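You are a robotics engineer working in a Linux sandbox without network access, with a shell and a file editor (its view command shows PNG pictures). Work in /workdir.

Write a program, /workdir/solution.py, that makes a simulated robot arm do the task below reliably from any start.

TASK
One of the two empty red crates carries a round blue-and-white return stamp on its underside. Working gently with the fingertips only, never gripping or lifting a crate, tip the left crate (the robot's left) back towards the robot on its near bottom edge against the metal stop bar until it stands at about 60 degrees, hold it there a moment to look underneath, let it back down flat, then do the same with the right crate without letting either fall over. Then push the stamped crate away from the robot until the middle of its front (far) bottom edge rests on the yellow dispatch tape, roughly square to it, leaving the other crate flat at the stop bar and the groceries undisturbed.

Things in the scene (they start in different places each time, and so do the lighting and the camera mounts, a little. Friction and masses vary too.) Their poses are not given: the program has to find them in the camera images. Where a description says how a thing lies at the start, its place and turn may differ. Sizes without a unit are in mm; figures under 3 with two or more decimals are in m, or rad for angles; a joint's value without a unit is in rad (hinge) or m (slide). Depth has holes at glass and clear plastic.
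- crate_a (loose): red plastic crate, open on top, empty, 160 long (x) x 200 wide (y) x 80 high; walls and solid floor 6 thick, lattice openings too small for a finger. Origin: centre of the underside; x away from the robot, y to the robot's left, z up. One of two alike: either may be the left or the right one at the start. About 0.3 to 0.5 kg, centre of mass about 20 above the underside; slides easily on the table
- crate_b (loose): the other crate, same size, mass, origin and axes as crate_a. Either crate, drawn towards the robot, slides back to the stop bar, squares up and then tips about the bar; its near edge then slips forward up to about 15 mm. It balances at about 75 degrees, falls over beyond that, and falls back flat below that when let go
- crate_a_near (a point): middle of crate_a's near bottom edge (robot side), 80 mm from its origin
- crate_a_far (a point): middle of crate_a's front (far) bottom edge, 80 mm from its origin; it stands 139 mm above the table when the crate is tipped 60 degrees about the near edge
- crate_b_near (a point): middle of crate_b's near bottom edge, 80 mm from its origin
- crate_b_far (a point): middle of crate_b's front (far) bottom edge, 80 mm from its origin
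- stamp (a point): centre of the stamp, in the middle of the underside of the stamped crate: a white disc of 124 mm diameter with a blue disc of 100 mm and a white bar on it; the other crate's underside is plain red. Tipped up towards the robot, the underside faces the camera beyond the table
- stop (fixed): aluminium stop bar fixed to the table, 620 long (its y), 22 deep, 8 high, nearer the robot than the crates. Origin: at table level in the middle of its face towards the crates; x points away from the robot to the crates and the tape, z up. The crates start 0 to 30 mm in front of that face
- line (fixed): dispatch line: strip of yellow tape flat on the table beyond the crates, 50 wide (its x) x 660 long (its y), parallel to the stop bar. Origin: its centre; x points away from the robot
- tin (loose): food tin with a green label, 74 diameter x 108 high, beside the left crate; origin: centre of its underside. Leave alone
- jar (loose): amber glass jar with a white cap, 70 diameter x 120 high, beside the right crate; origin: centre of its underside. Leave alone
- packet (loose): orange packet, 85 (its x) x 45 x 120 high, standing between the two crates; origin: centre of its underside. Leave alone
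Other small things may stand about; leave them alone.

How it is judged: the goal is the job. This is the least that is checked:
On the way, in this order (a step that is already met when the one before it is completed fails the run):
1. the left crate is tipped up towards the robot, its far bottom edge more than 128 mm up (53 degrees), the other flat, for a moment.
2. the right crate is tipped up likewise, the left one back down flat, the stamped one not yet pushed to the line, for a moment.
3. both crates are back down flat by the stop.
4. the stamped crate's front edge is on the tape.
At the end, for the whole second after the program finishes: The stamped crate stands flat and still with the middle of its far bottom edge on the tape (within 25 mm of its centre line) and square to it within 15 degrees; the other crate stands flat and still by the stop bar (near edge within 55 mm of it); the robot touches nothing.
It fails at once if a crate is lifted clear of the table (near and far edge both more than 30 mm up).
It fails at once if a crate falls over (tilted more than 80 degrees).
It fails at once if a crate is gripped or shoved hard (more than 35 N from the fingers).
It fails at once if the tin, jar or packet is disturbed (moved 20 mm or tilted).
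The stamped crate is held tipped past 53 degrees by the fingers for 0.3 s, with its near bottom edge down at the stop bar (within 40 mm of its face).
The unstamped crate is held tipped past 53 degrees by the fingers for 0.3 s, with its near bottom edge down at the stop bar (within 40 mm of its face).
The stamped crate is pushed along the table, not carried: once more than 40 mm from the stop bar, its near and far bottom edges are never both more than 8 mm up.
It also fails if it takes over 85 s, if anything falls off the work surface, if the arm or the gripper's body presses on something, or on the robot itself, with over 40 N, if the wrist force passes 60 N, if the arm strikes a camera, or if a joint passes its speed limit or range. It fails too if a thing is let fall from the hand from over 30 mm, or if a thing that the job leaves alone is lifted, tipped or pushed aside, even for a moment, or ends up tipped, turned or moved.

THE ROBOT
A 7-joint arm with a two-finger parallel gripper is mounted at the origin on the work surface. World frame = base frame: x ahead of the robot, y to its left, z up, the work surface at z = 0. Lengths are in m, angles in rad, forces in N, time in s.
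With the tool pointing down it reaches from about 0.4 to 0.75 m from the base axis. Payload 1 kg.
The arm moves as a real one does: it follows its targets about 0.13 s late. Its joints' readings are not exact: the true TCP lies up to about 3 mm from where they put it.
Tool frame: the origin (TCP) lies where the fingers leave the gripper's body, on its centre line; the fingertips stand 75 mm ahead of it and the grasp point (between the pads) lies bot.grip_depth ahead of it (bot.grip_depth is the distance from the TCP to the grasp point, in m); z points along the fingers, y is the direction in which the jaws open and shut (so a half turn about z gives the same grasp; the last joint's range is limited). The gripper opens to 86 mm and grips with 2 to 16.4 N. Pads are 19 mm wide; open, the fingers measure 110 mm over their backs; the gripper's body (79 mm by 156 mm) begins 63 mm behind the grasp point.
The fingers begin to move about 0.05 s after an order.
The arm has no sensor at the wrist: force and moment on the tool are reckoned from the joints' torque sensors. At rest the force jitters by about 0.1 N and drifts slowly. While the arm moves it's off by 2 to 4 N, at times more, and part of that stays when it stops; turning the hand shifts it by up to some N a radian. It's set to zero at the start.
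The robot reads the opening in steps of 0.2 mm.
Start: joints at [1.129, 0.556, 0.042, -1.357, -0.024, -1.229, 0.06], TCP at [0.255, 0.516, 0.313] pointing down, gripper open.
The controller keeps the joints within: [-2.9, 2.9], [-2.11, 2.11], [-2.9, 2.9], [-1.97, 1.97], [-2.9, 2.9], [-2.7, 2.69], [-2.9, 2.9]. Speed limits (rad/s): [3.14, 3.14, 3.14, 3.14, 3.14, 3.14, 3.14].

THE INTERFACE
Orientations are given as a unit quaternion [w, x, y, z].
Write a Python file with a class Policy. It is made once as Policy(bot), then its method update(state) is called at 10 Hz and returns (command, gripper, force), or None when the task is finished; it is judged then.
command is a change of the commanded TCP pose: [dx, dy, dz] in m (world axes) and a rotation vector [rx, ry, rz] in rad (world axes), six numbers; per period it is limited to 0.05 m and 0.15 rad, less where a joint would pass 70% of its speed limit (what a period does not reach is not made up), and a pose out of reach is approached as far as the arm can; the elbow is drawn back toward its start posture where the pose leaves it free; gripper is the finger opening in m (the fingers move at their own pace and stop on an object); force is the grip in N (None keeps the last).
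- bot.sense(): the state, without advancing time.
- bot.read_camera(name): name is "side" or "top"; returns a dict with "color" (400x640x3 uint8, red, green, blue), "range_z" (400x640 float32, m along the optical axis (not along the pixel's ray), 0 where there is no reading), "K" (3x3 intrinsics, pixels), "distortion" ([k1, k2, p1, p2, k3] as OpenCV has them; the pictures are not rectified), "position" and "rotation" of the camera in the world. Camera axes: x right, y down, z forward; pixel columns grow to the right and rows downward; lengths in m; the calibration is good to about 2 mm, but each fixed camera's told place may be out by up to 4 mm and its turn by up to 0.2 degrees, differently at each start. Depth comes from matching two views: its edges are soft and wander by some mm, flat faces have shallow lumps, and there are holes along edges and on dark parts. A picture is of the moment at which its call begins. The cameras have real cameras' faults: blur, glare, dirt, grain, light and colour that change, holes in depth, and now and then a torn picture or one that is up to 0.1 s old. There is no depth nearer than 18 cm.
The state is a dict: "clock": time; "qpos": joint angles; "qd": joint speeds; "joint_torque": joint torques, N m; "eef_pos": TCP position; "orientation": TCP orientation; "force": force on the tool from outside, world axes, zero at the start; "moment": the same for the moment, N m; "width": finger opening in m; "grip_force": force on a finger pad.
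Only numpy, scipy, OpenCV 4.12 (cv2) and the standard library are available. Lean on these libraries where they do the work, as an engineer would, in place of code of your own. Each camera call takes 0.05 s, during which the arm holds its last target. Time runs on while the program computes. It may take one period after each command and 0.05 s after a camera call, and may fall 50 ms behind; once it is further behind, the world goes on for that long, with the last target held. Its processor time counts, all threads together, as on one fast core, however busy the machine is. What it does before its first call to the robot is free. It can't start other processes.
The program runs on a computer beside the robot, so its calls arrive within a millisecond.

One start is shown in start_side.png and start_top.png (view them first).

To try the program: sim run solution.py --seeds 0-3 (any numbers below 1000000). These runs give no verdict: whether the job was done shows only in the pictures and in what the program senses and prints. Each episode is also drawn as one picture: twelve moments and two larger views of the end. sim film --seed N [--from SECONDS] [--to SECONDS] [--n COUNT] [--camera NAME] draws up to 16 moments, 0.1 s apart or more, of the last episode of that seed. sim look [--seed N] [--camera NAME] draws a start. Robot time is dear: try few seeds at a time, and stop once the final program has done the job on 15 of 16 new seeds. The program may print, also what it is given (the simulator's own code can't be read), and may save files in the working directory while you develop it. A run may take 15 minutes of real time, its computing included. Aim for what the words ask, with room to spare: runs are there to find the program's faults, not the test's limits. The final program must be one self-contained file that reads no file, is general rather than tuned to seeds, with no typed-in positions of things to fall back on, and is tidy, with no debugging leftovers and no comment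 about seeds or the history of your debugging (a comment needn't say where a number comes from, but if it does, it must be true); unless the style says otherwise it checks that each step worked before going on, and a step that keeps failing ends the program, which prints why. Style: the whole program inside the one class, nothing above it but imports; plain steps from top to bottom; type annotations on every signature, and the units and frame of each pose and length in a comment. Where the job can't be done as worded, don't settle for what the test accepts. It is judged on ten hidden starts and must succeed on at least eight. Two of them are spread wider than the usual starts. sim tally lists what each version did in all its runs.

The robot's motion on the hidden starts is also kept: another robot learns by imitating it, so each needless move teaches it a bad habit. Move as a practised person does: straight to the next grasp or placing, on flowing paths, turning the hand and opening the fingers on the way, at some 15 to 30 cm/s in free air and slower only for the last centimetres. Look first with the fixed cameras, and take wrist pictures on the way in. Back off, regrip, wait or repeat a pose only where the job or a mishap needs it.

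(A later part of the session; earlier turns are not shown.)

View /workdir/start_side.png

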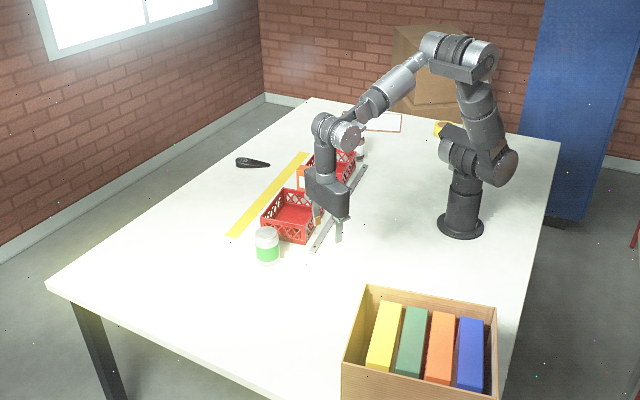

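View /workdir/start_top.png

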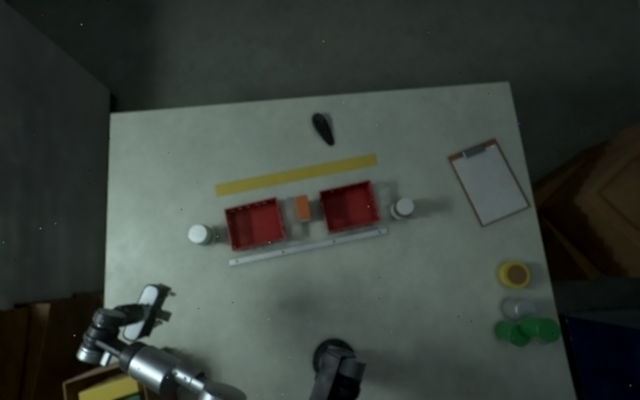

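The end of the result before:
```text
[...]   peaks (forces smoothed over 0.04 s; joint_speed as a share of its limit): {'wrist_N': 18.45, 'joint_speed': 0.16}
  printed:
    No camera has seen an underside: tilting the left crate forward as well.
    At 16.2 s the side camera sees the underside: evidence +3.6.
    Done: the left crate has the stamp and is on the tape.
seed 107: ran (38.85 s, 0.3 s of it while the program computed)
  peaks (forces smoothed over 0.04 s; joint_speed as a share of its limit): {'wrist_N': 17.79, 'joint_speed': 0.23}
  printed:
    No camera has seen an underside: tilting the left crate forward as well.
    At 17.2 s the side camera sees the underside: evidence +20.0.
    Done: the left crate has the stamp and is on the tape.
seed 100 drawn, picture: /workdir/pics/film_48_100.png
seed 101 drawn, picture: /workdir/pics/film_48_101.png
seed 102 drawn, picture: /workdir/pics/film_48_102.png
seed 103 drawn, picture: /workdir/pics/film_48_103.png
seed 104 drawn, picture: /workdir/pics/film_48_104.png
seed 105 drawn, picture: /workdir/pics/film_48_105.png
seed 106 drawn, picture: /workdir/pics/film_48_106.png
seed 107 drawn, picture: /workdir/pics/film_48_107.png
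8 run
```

```bash
cd /workdir; cat > dev/ver.py <<'E'
import sys,subprocess,glob,cv2,numpy as np,os
rows=[]
for a in sys.argv[1:]:
    s,t=a.split(':')
    o=subprocess.run(f'sim film --seed {s} --from {t} --to {float(t)+.1} --n 2 --camera side',shell=True,capture_output=True,text=True).stdout
    im=cv2.imread(o.split('picture: ')[1].split()[0])
    f=cv2.imread(max(glob.glob(f'pics/film_*_{s}.png'),key=os.path.getmtime))
    A=cv2.resize(im[145:275,215:385],(392,300),interpolation=cv2.INTER_CUBIC)
    B=cv2.resize(f[675+140:675+320,150:500],(583,300),interpolation=cv2.INTER_CUBIC)
    C=cv2.resize(f[675+150:675+300,600+200:600+410],(420,300),interpolation=cv2.INTER_CUBIC)
    cv2.putText(A,s,(5,22),0,.8,(0,255,255),2); rows.append(np.hstack([A,B,C]))
cv2.imwrite('dev/t.png',np.vstack(rows[:4])); cv2.imwrite('dev/s.png',np.vstack(rows[4:]))
E
python3 dev/ver.py 100:16.8 101:16.6 102:16.7 103:16.9 104:16.4 105:28.0 106:16.2 107:17.2
```

View /workdir/dev/t.png

View /workdir/dev/s.png

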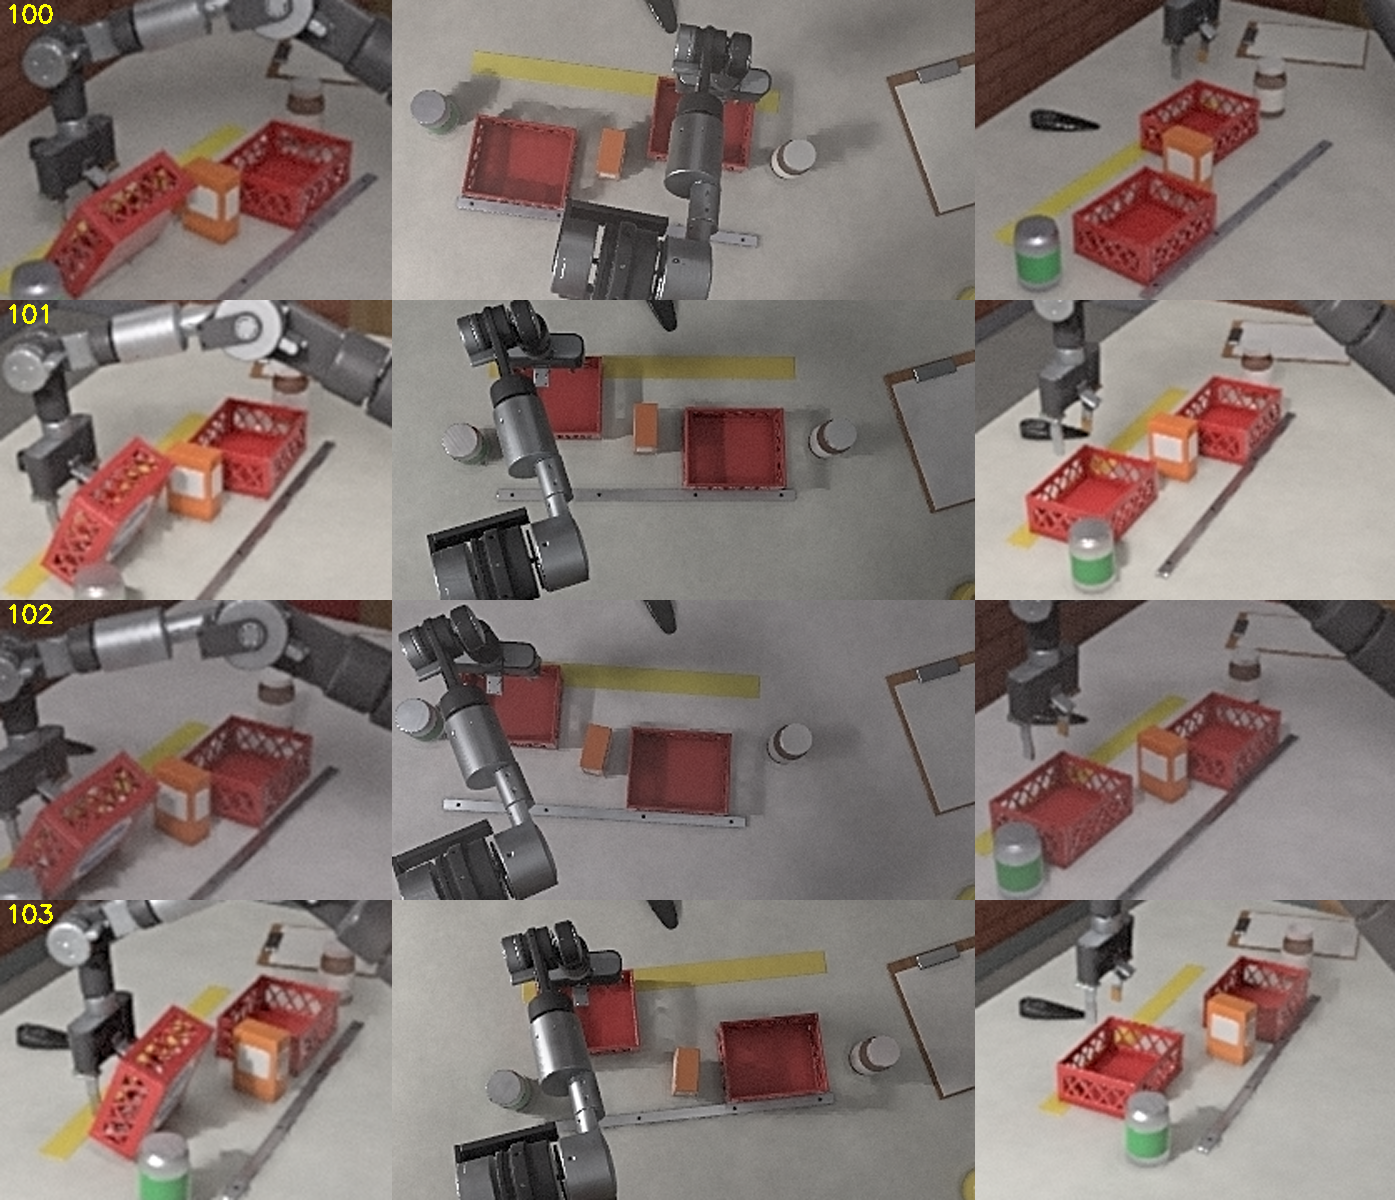

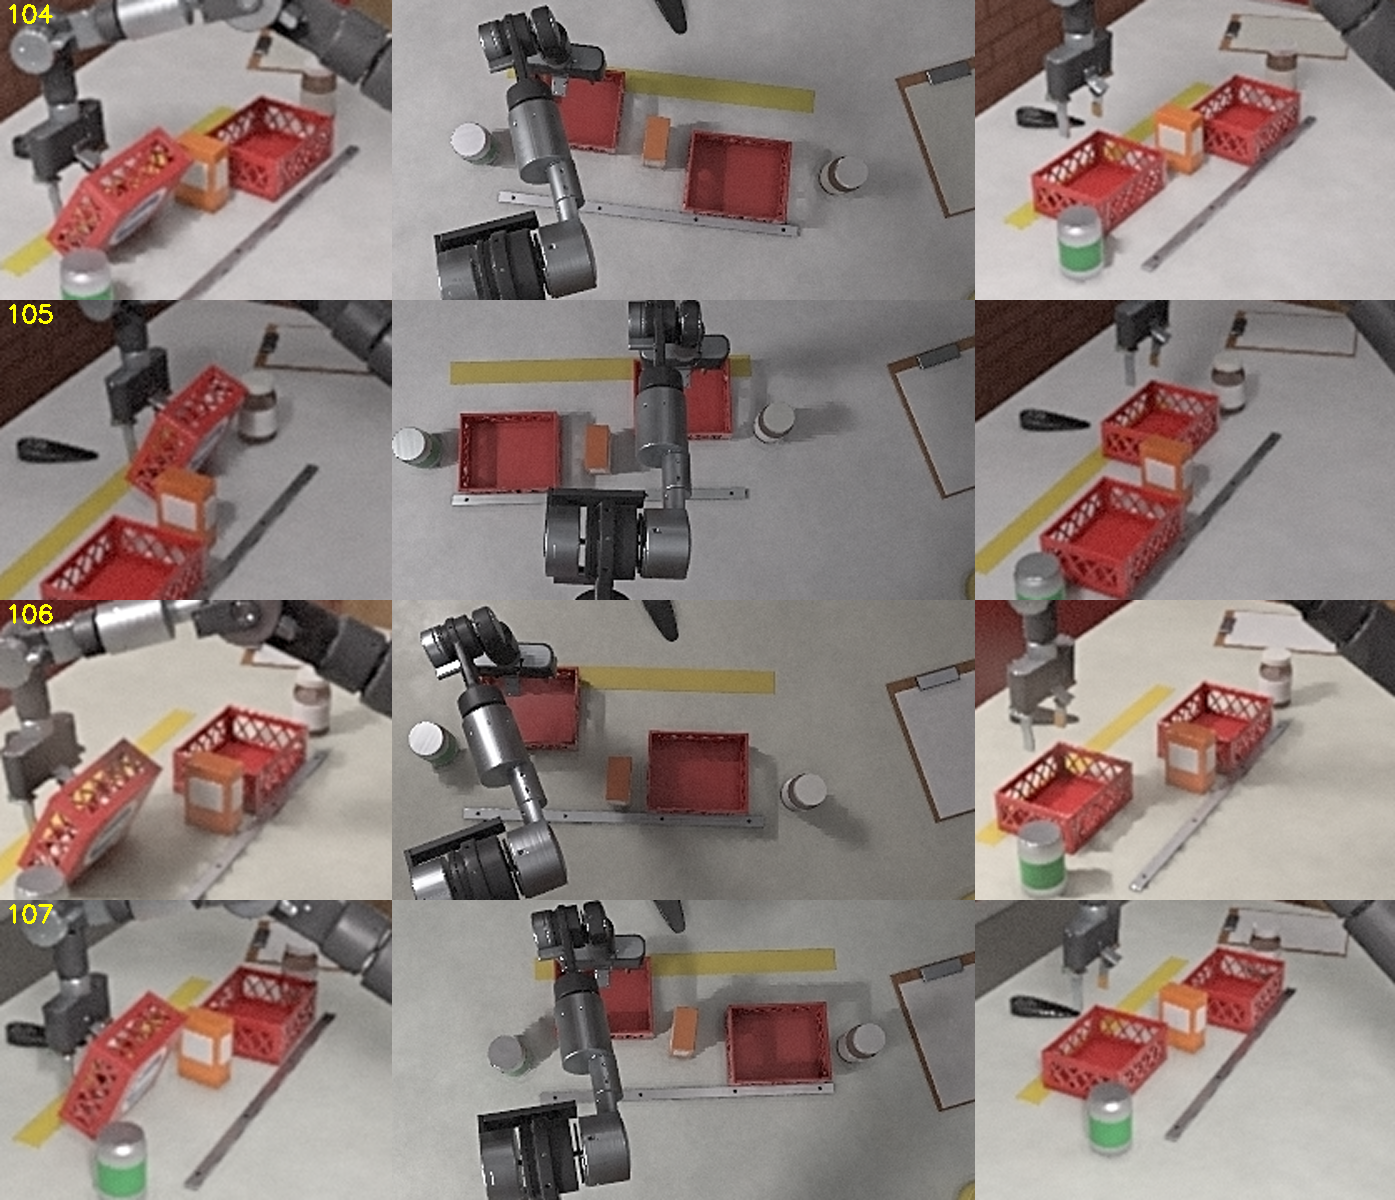

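```bash
cd /workdir; sim run solution.py --seeds 108-115 | tee dev/out.txt | grep -v drawn; python3 dev/ver.py $(awk '/^seed .*ran/{s=$2;n=0} /At .* s the/{if(!n++)print s $2}' dev/out.txt)
```

View /workdir/dev/t.png

View /workdir/dev/s.png

```text
seed 108: ran (38.8 s, 0.3 s of it while the program computed)
  peaks (forces smoothed over 0.04 s; joint_speed as a share of its limit): {'wrist_N': 16.77, 'joint_speed': 0.2}
  printed:
    No camera has seen an underside: tilting the left crate forward as well.
    At 17.0 s the side camera sees the underside: evidence +16.7.
    Done: the left crate has the stamp and is on the tape.
seed 109: ran (37.11 s, 0.31 s of it while the program computed)
  peaks (forces smoothed over 0.04 s; joint_speed as a share of its limit): {'wrist_N': 18.9, 'joint_speed': 0.22}
  printed:
    No camera has seen an underside: tilting the left crate forward as well.
    At 16.6 s the side camera sees the underside: evidence -1.4.
    Done: the right crate has the stamp and is on the tape.
seed 110: ran (37.86 s, 0.31 s of it while the program computed)
  peaks (forces smoothed over 0.04 s; joint_speed as a share of its limit): {'wrist_N': 19.81, 'joint_speed': 0.2}
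  printed:
    No camera has seen an underside: tilting the left crate forward as well.
    At 16.7 s the side camera sees the underside: evidence +18.7.
    Done: the left crate has the stamp and is on the tape.
seed 111: ran (39.11 s, 0.31 s of it while the program computed)
  peaks (forces smoothed over 0.04 s; joint_speed as a share of its limit): {'wrist_N': 17.27, 'joint_speed': 0.16}
  printed:
    No camera has seen an underside: tilting the left crate forward as well.
    At 17.0 s the side camera sees the underside: evidence +12.3.
    Done: the left crate has the stamp and is on the tape.
seed 112: ran (37.68 s, 0.28 s of it while the program computed)
  peaks (forces smoothed over 0.04 s; joint_speed as a share of its limit): {'wrist_N': 16.85, 'joint_speed': 0.19}
  printed:
    No camera has seen an underside: tilting the left crate forward as well.
    At 16.1 s the side camera sees the underside: evidence +15.7.
    Done: the left crate has the stamp and is on the tape.
seed 113: ran (38.34 s, 0.29 s of it while the program computed)
  peaks (forces smoothed over 0.04 s; joint_speed as a share of its limit): {'wrist_N': 18.05, 'joint_speed': 0.15}
  printed:
    No camera has seen an underside: tilting the left crate forward as well.
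    At 16.4 s the side camera sees the underside: evidence +15.1.
    Done: the left crate has the stamp and is on the tape.
seed 114: ran (38.01 s, 0.31 s of it while the program computed)
  peaks (forces smoothed over 0.04 s; joint_speed as a share of its limit): {'wrist_N': 17.21, 'joint_speed': 0.2}
  printed:
    No camera has seen an underside: tilting the left crate forward as well.
    At 16.6 s the side camera sees the underside: evidence +7.0.
    Done: the left crate has the stamp and is on the tape.
seed 115: ran (38.26 s, 0.31 s of it while the program computed)
  peaks (forces smoothed over 0.04 s; joint_speed as a share of its limit): {'wrist_N': 18.25, 'joint_speed': 0.22}
  printed:
    No camera has seen an underside: tilting the left crate forward as well.
    At 16.9 s the side camera sees the underside: evidence +11.2.
    Done: the left crate has the stamp and is on the tape.
8 run
```

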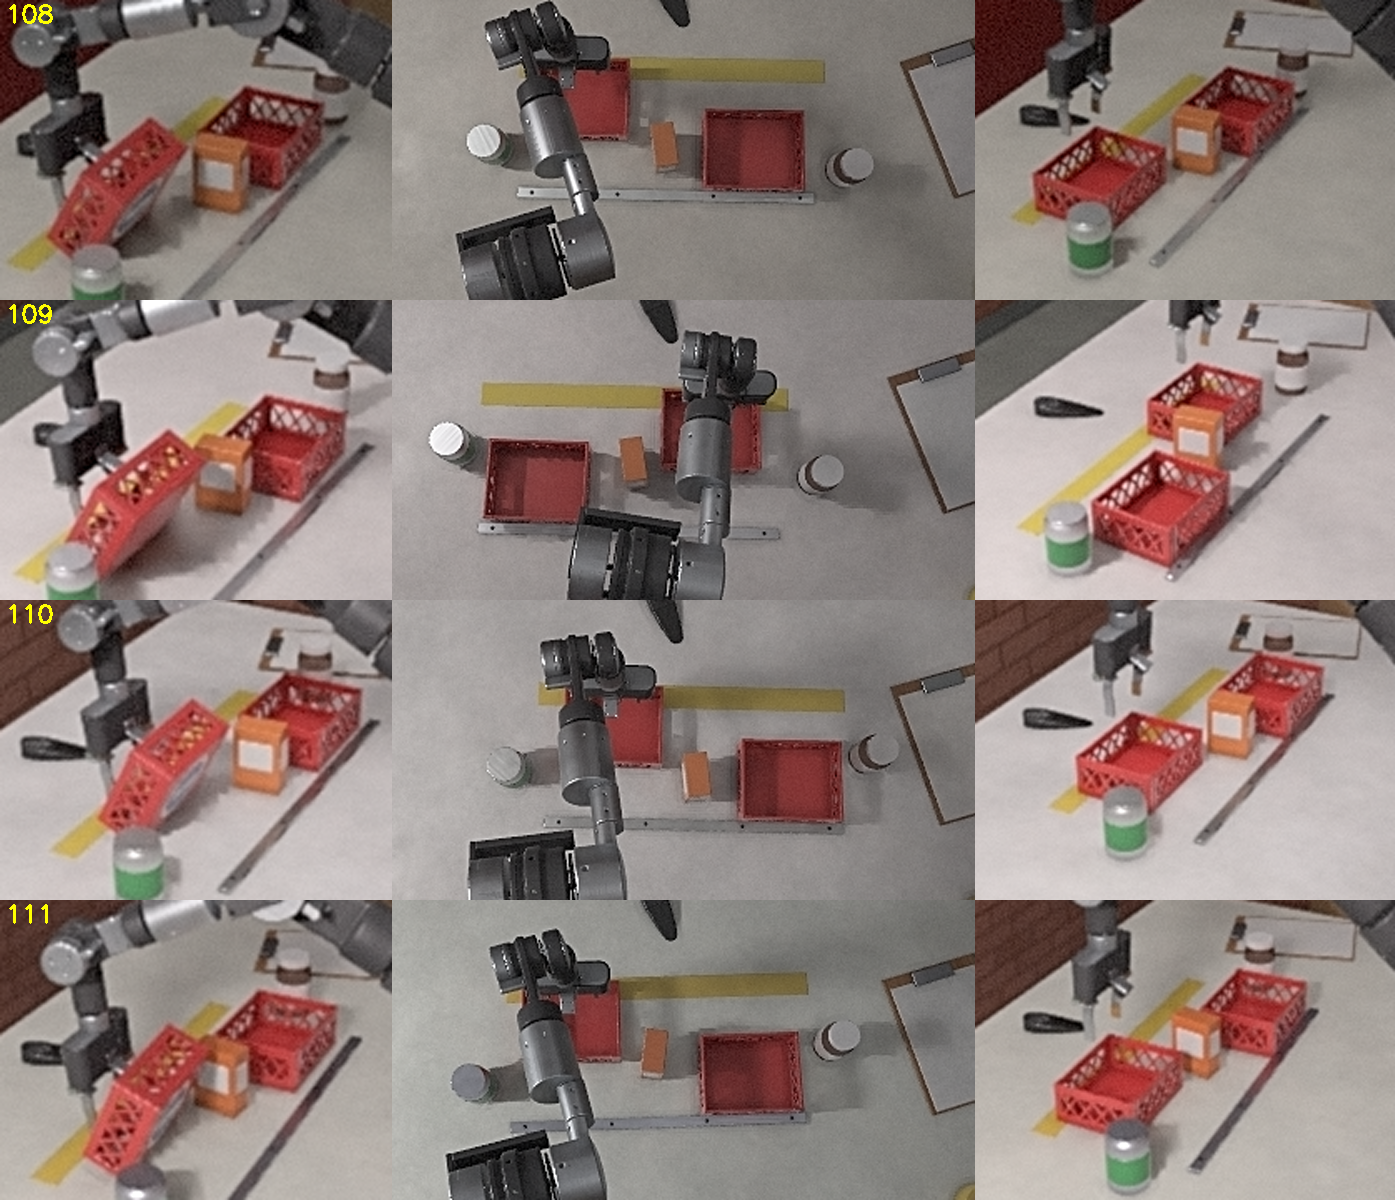

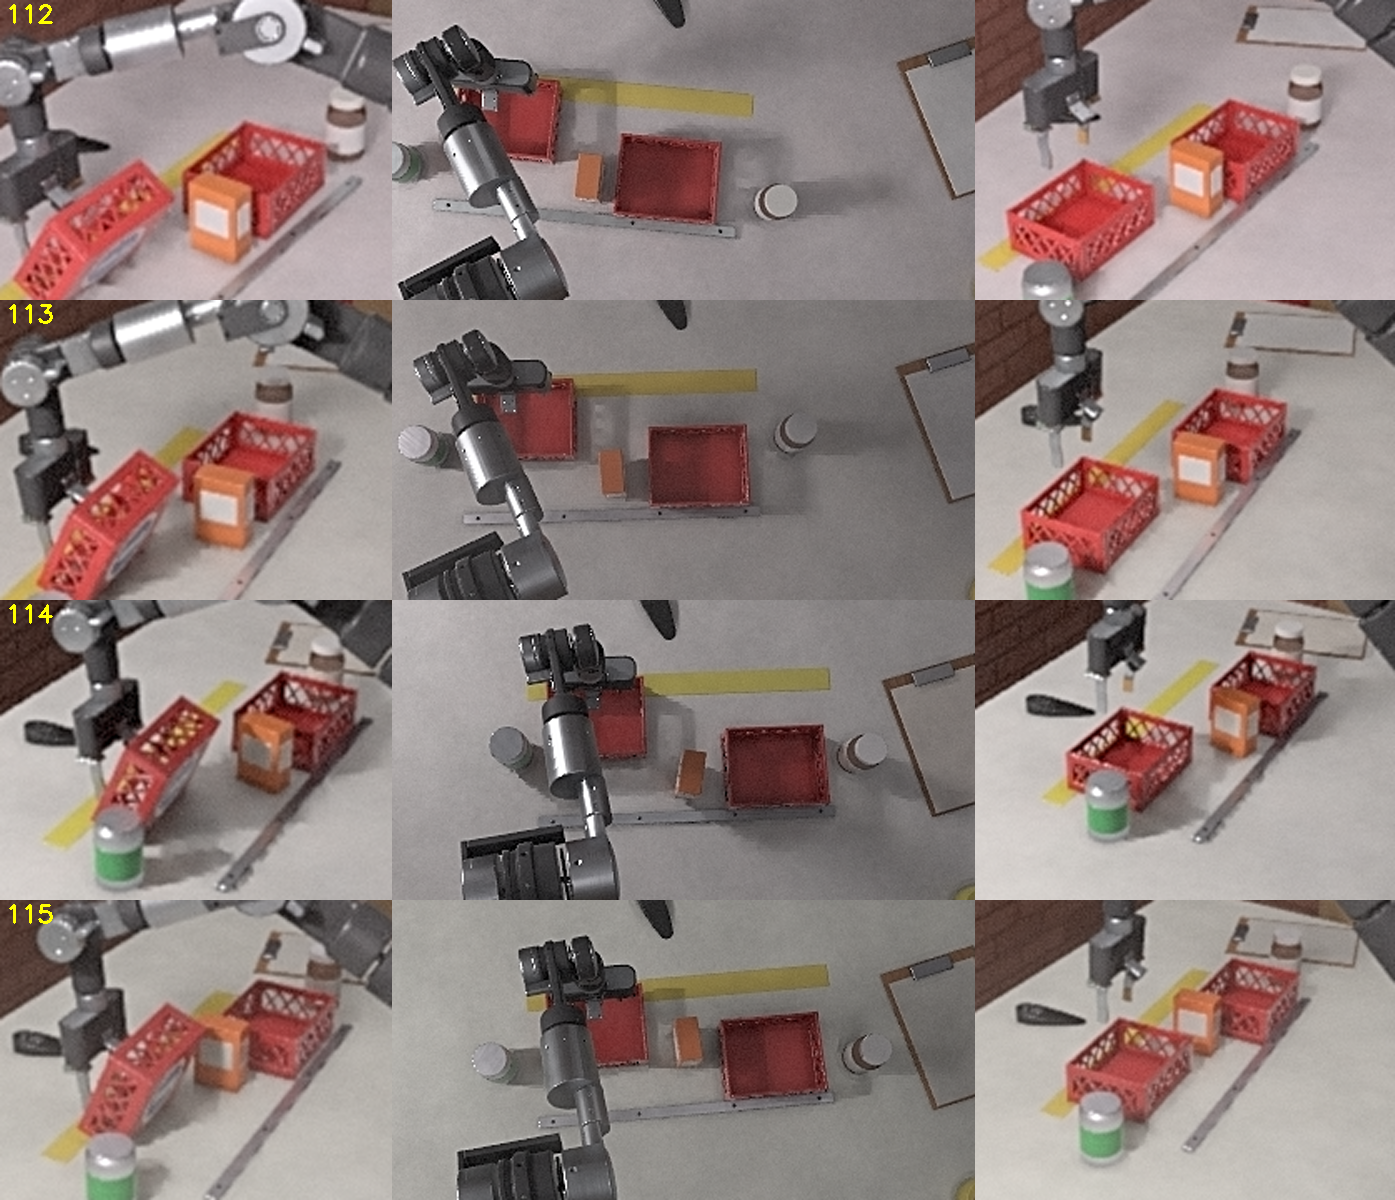

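```bash
cd /workdir; cat > dev/gro.py <<'E'
import subprocess,cv2,numpy as np
T=[]
for s in range(100,116):
    o=subprocess.run(f'sim film --seed {s} --n 2 --camera top',shell=True,capture_output=True,text=True).stdout
    im=cv2.imread(o.split('picture: ')[1].split()[0]); a,b=[cv2.cvtColor(im[160:290,x+150:x+490],cv2.COLOR_BGR2GRAY) for x in(0,600)]
    T.append(cv2.resize(np.dstack([b,b,a]),None,fx=1.3,fy=1.3))
cv2.imwrite('dev/t.png',np.vstack([np.hstack(T[i:i+4]) for i in range(0,16,4)]))
E
python3 dev/gro.py; sim tally | tail -8; grep -n "open(\|seed\|pickle" solution.py
```

View /workdir/dev/t.png

```text
version 2, dev/e1.py: 1 runs, on seeds 0; peak wrist force 23 N, highest fall 0 mm, largest shift of a thing to be left alone 0 mm
version 3, dev/e2.py: 1 runs, on seeds 0; peak wrist force 23 N, highest fall 0 mm, largest shift of a thing to be left alone 0 mm
version 4, dev/cap.py: 20 runs, on seeds 6-25; peak wrist force 1 N, highest fall 0 mm, largest shift of a thing to be left alone 0 mm
version 5, dev/h.py: 3 runs, on seeds 1-3; peak wrist force 19 N, highest fall 0 mm, largest shift of a thing to be left alone 0 mm
version 6, dev/h2.py: 4 runs, on seeds 1,3,8,14; peak wrist force 20 N, highest fall 0 mm, largest shift of a thing to be left alone 0 mm
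version 7, dev/h.py: 4 runs, on seeds 22-25; peak wrist force 19 N, highest fall 0 mm, largest shift of a thing to be left alone 0 mm
version 8, dev/h3.py: 1 runs, on seeds 5; peak wrist force 20 N, highest fall 0 mm, largest shift of a thing to be left alone 0 mm
version 9, solution.py as it stands: 16 runs, on seeds 100-115; peak wrist force 20 N, highest fall 0 mm, largest shift of a thing to be left alone 0 mm
```

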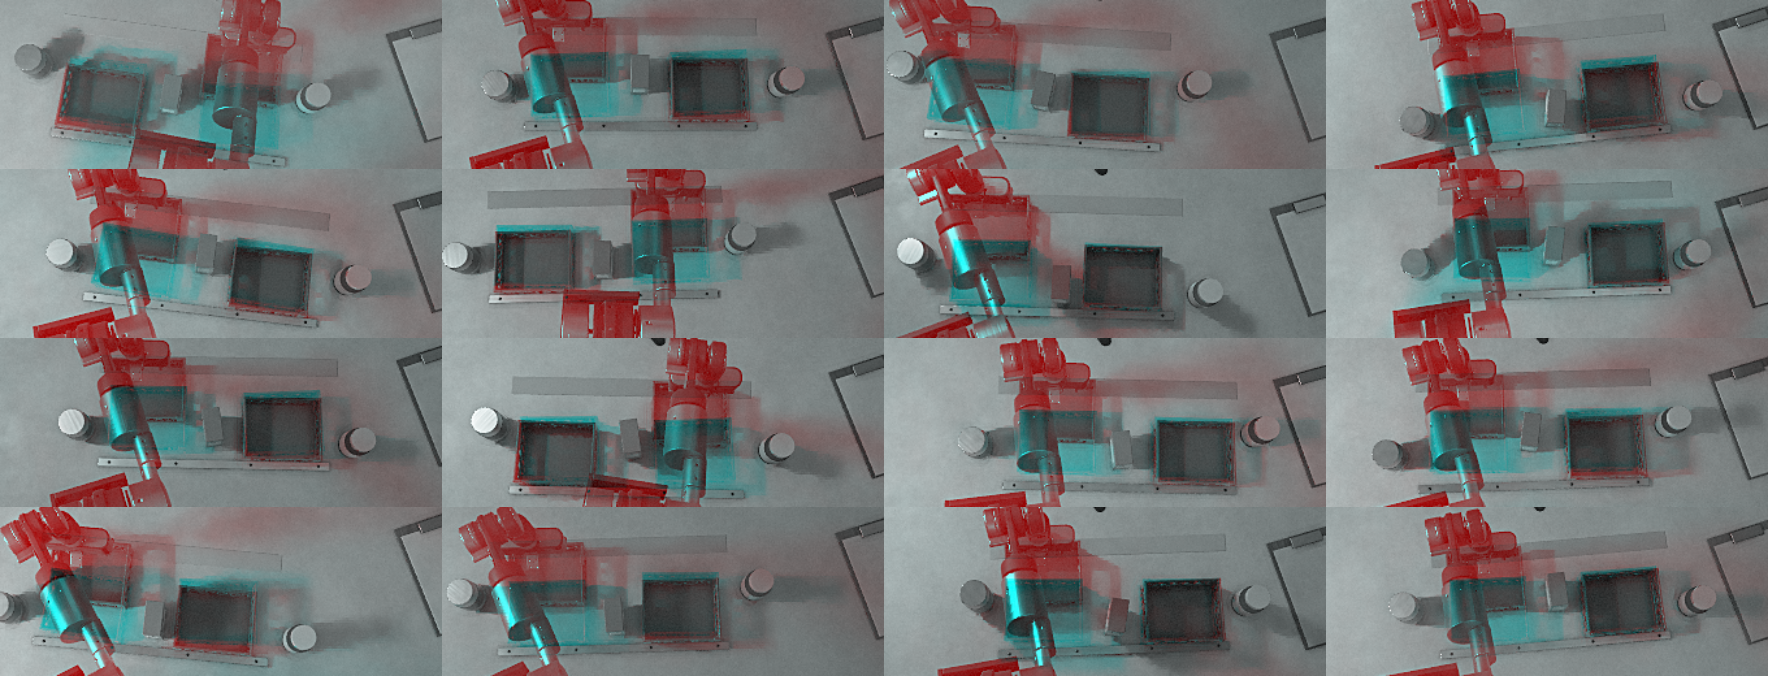

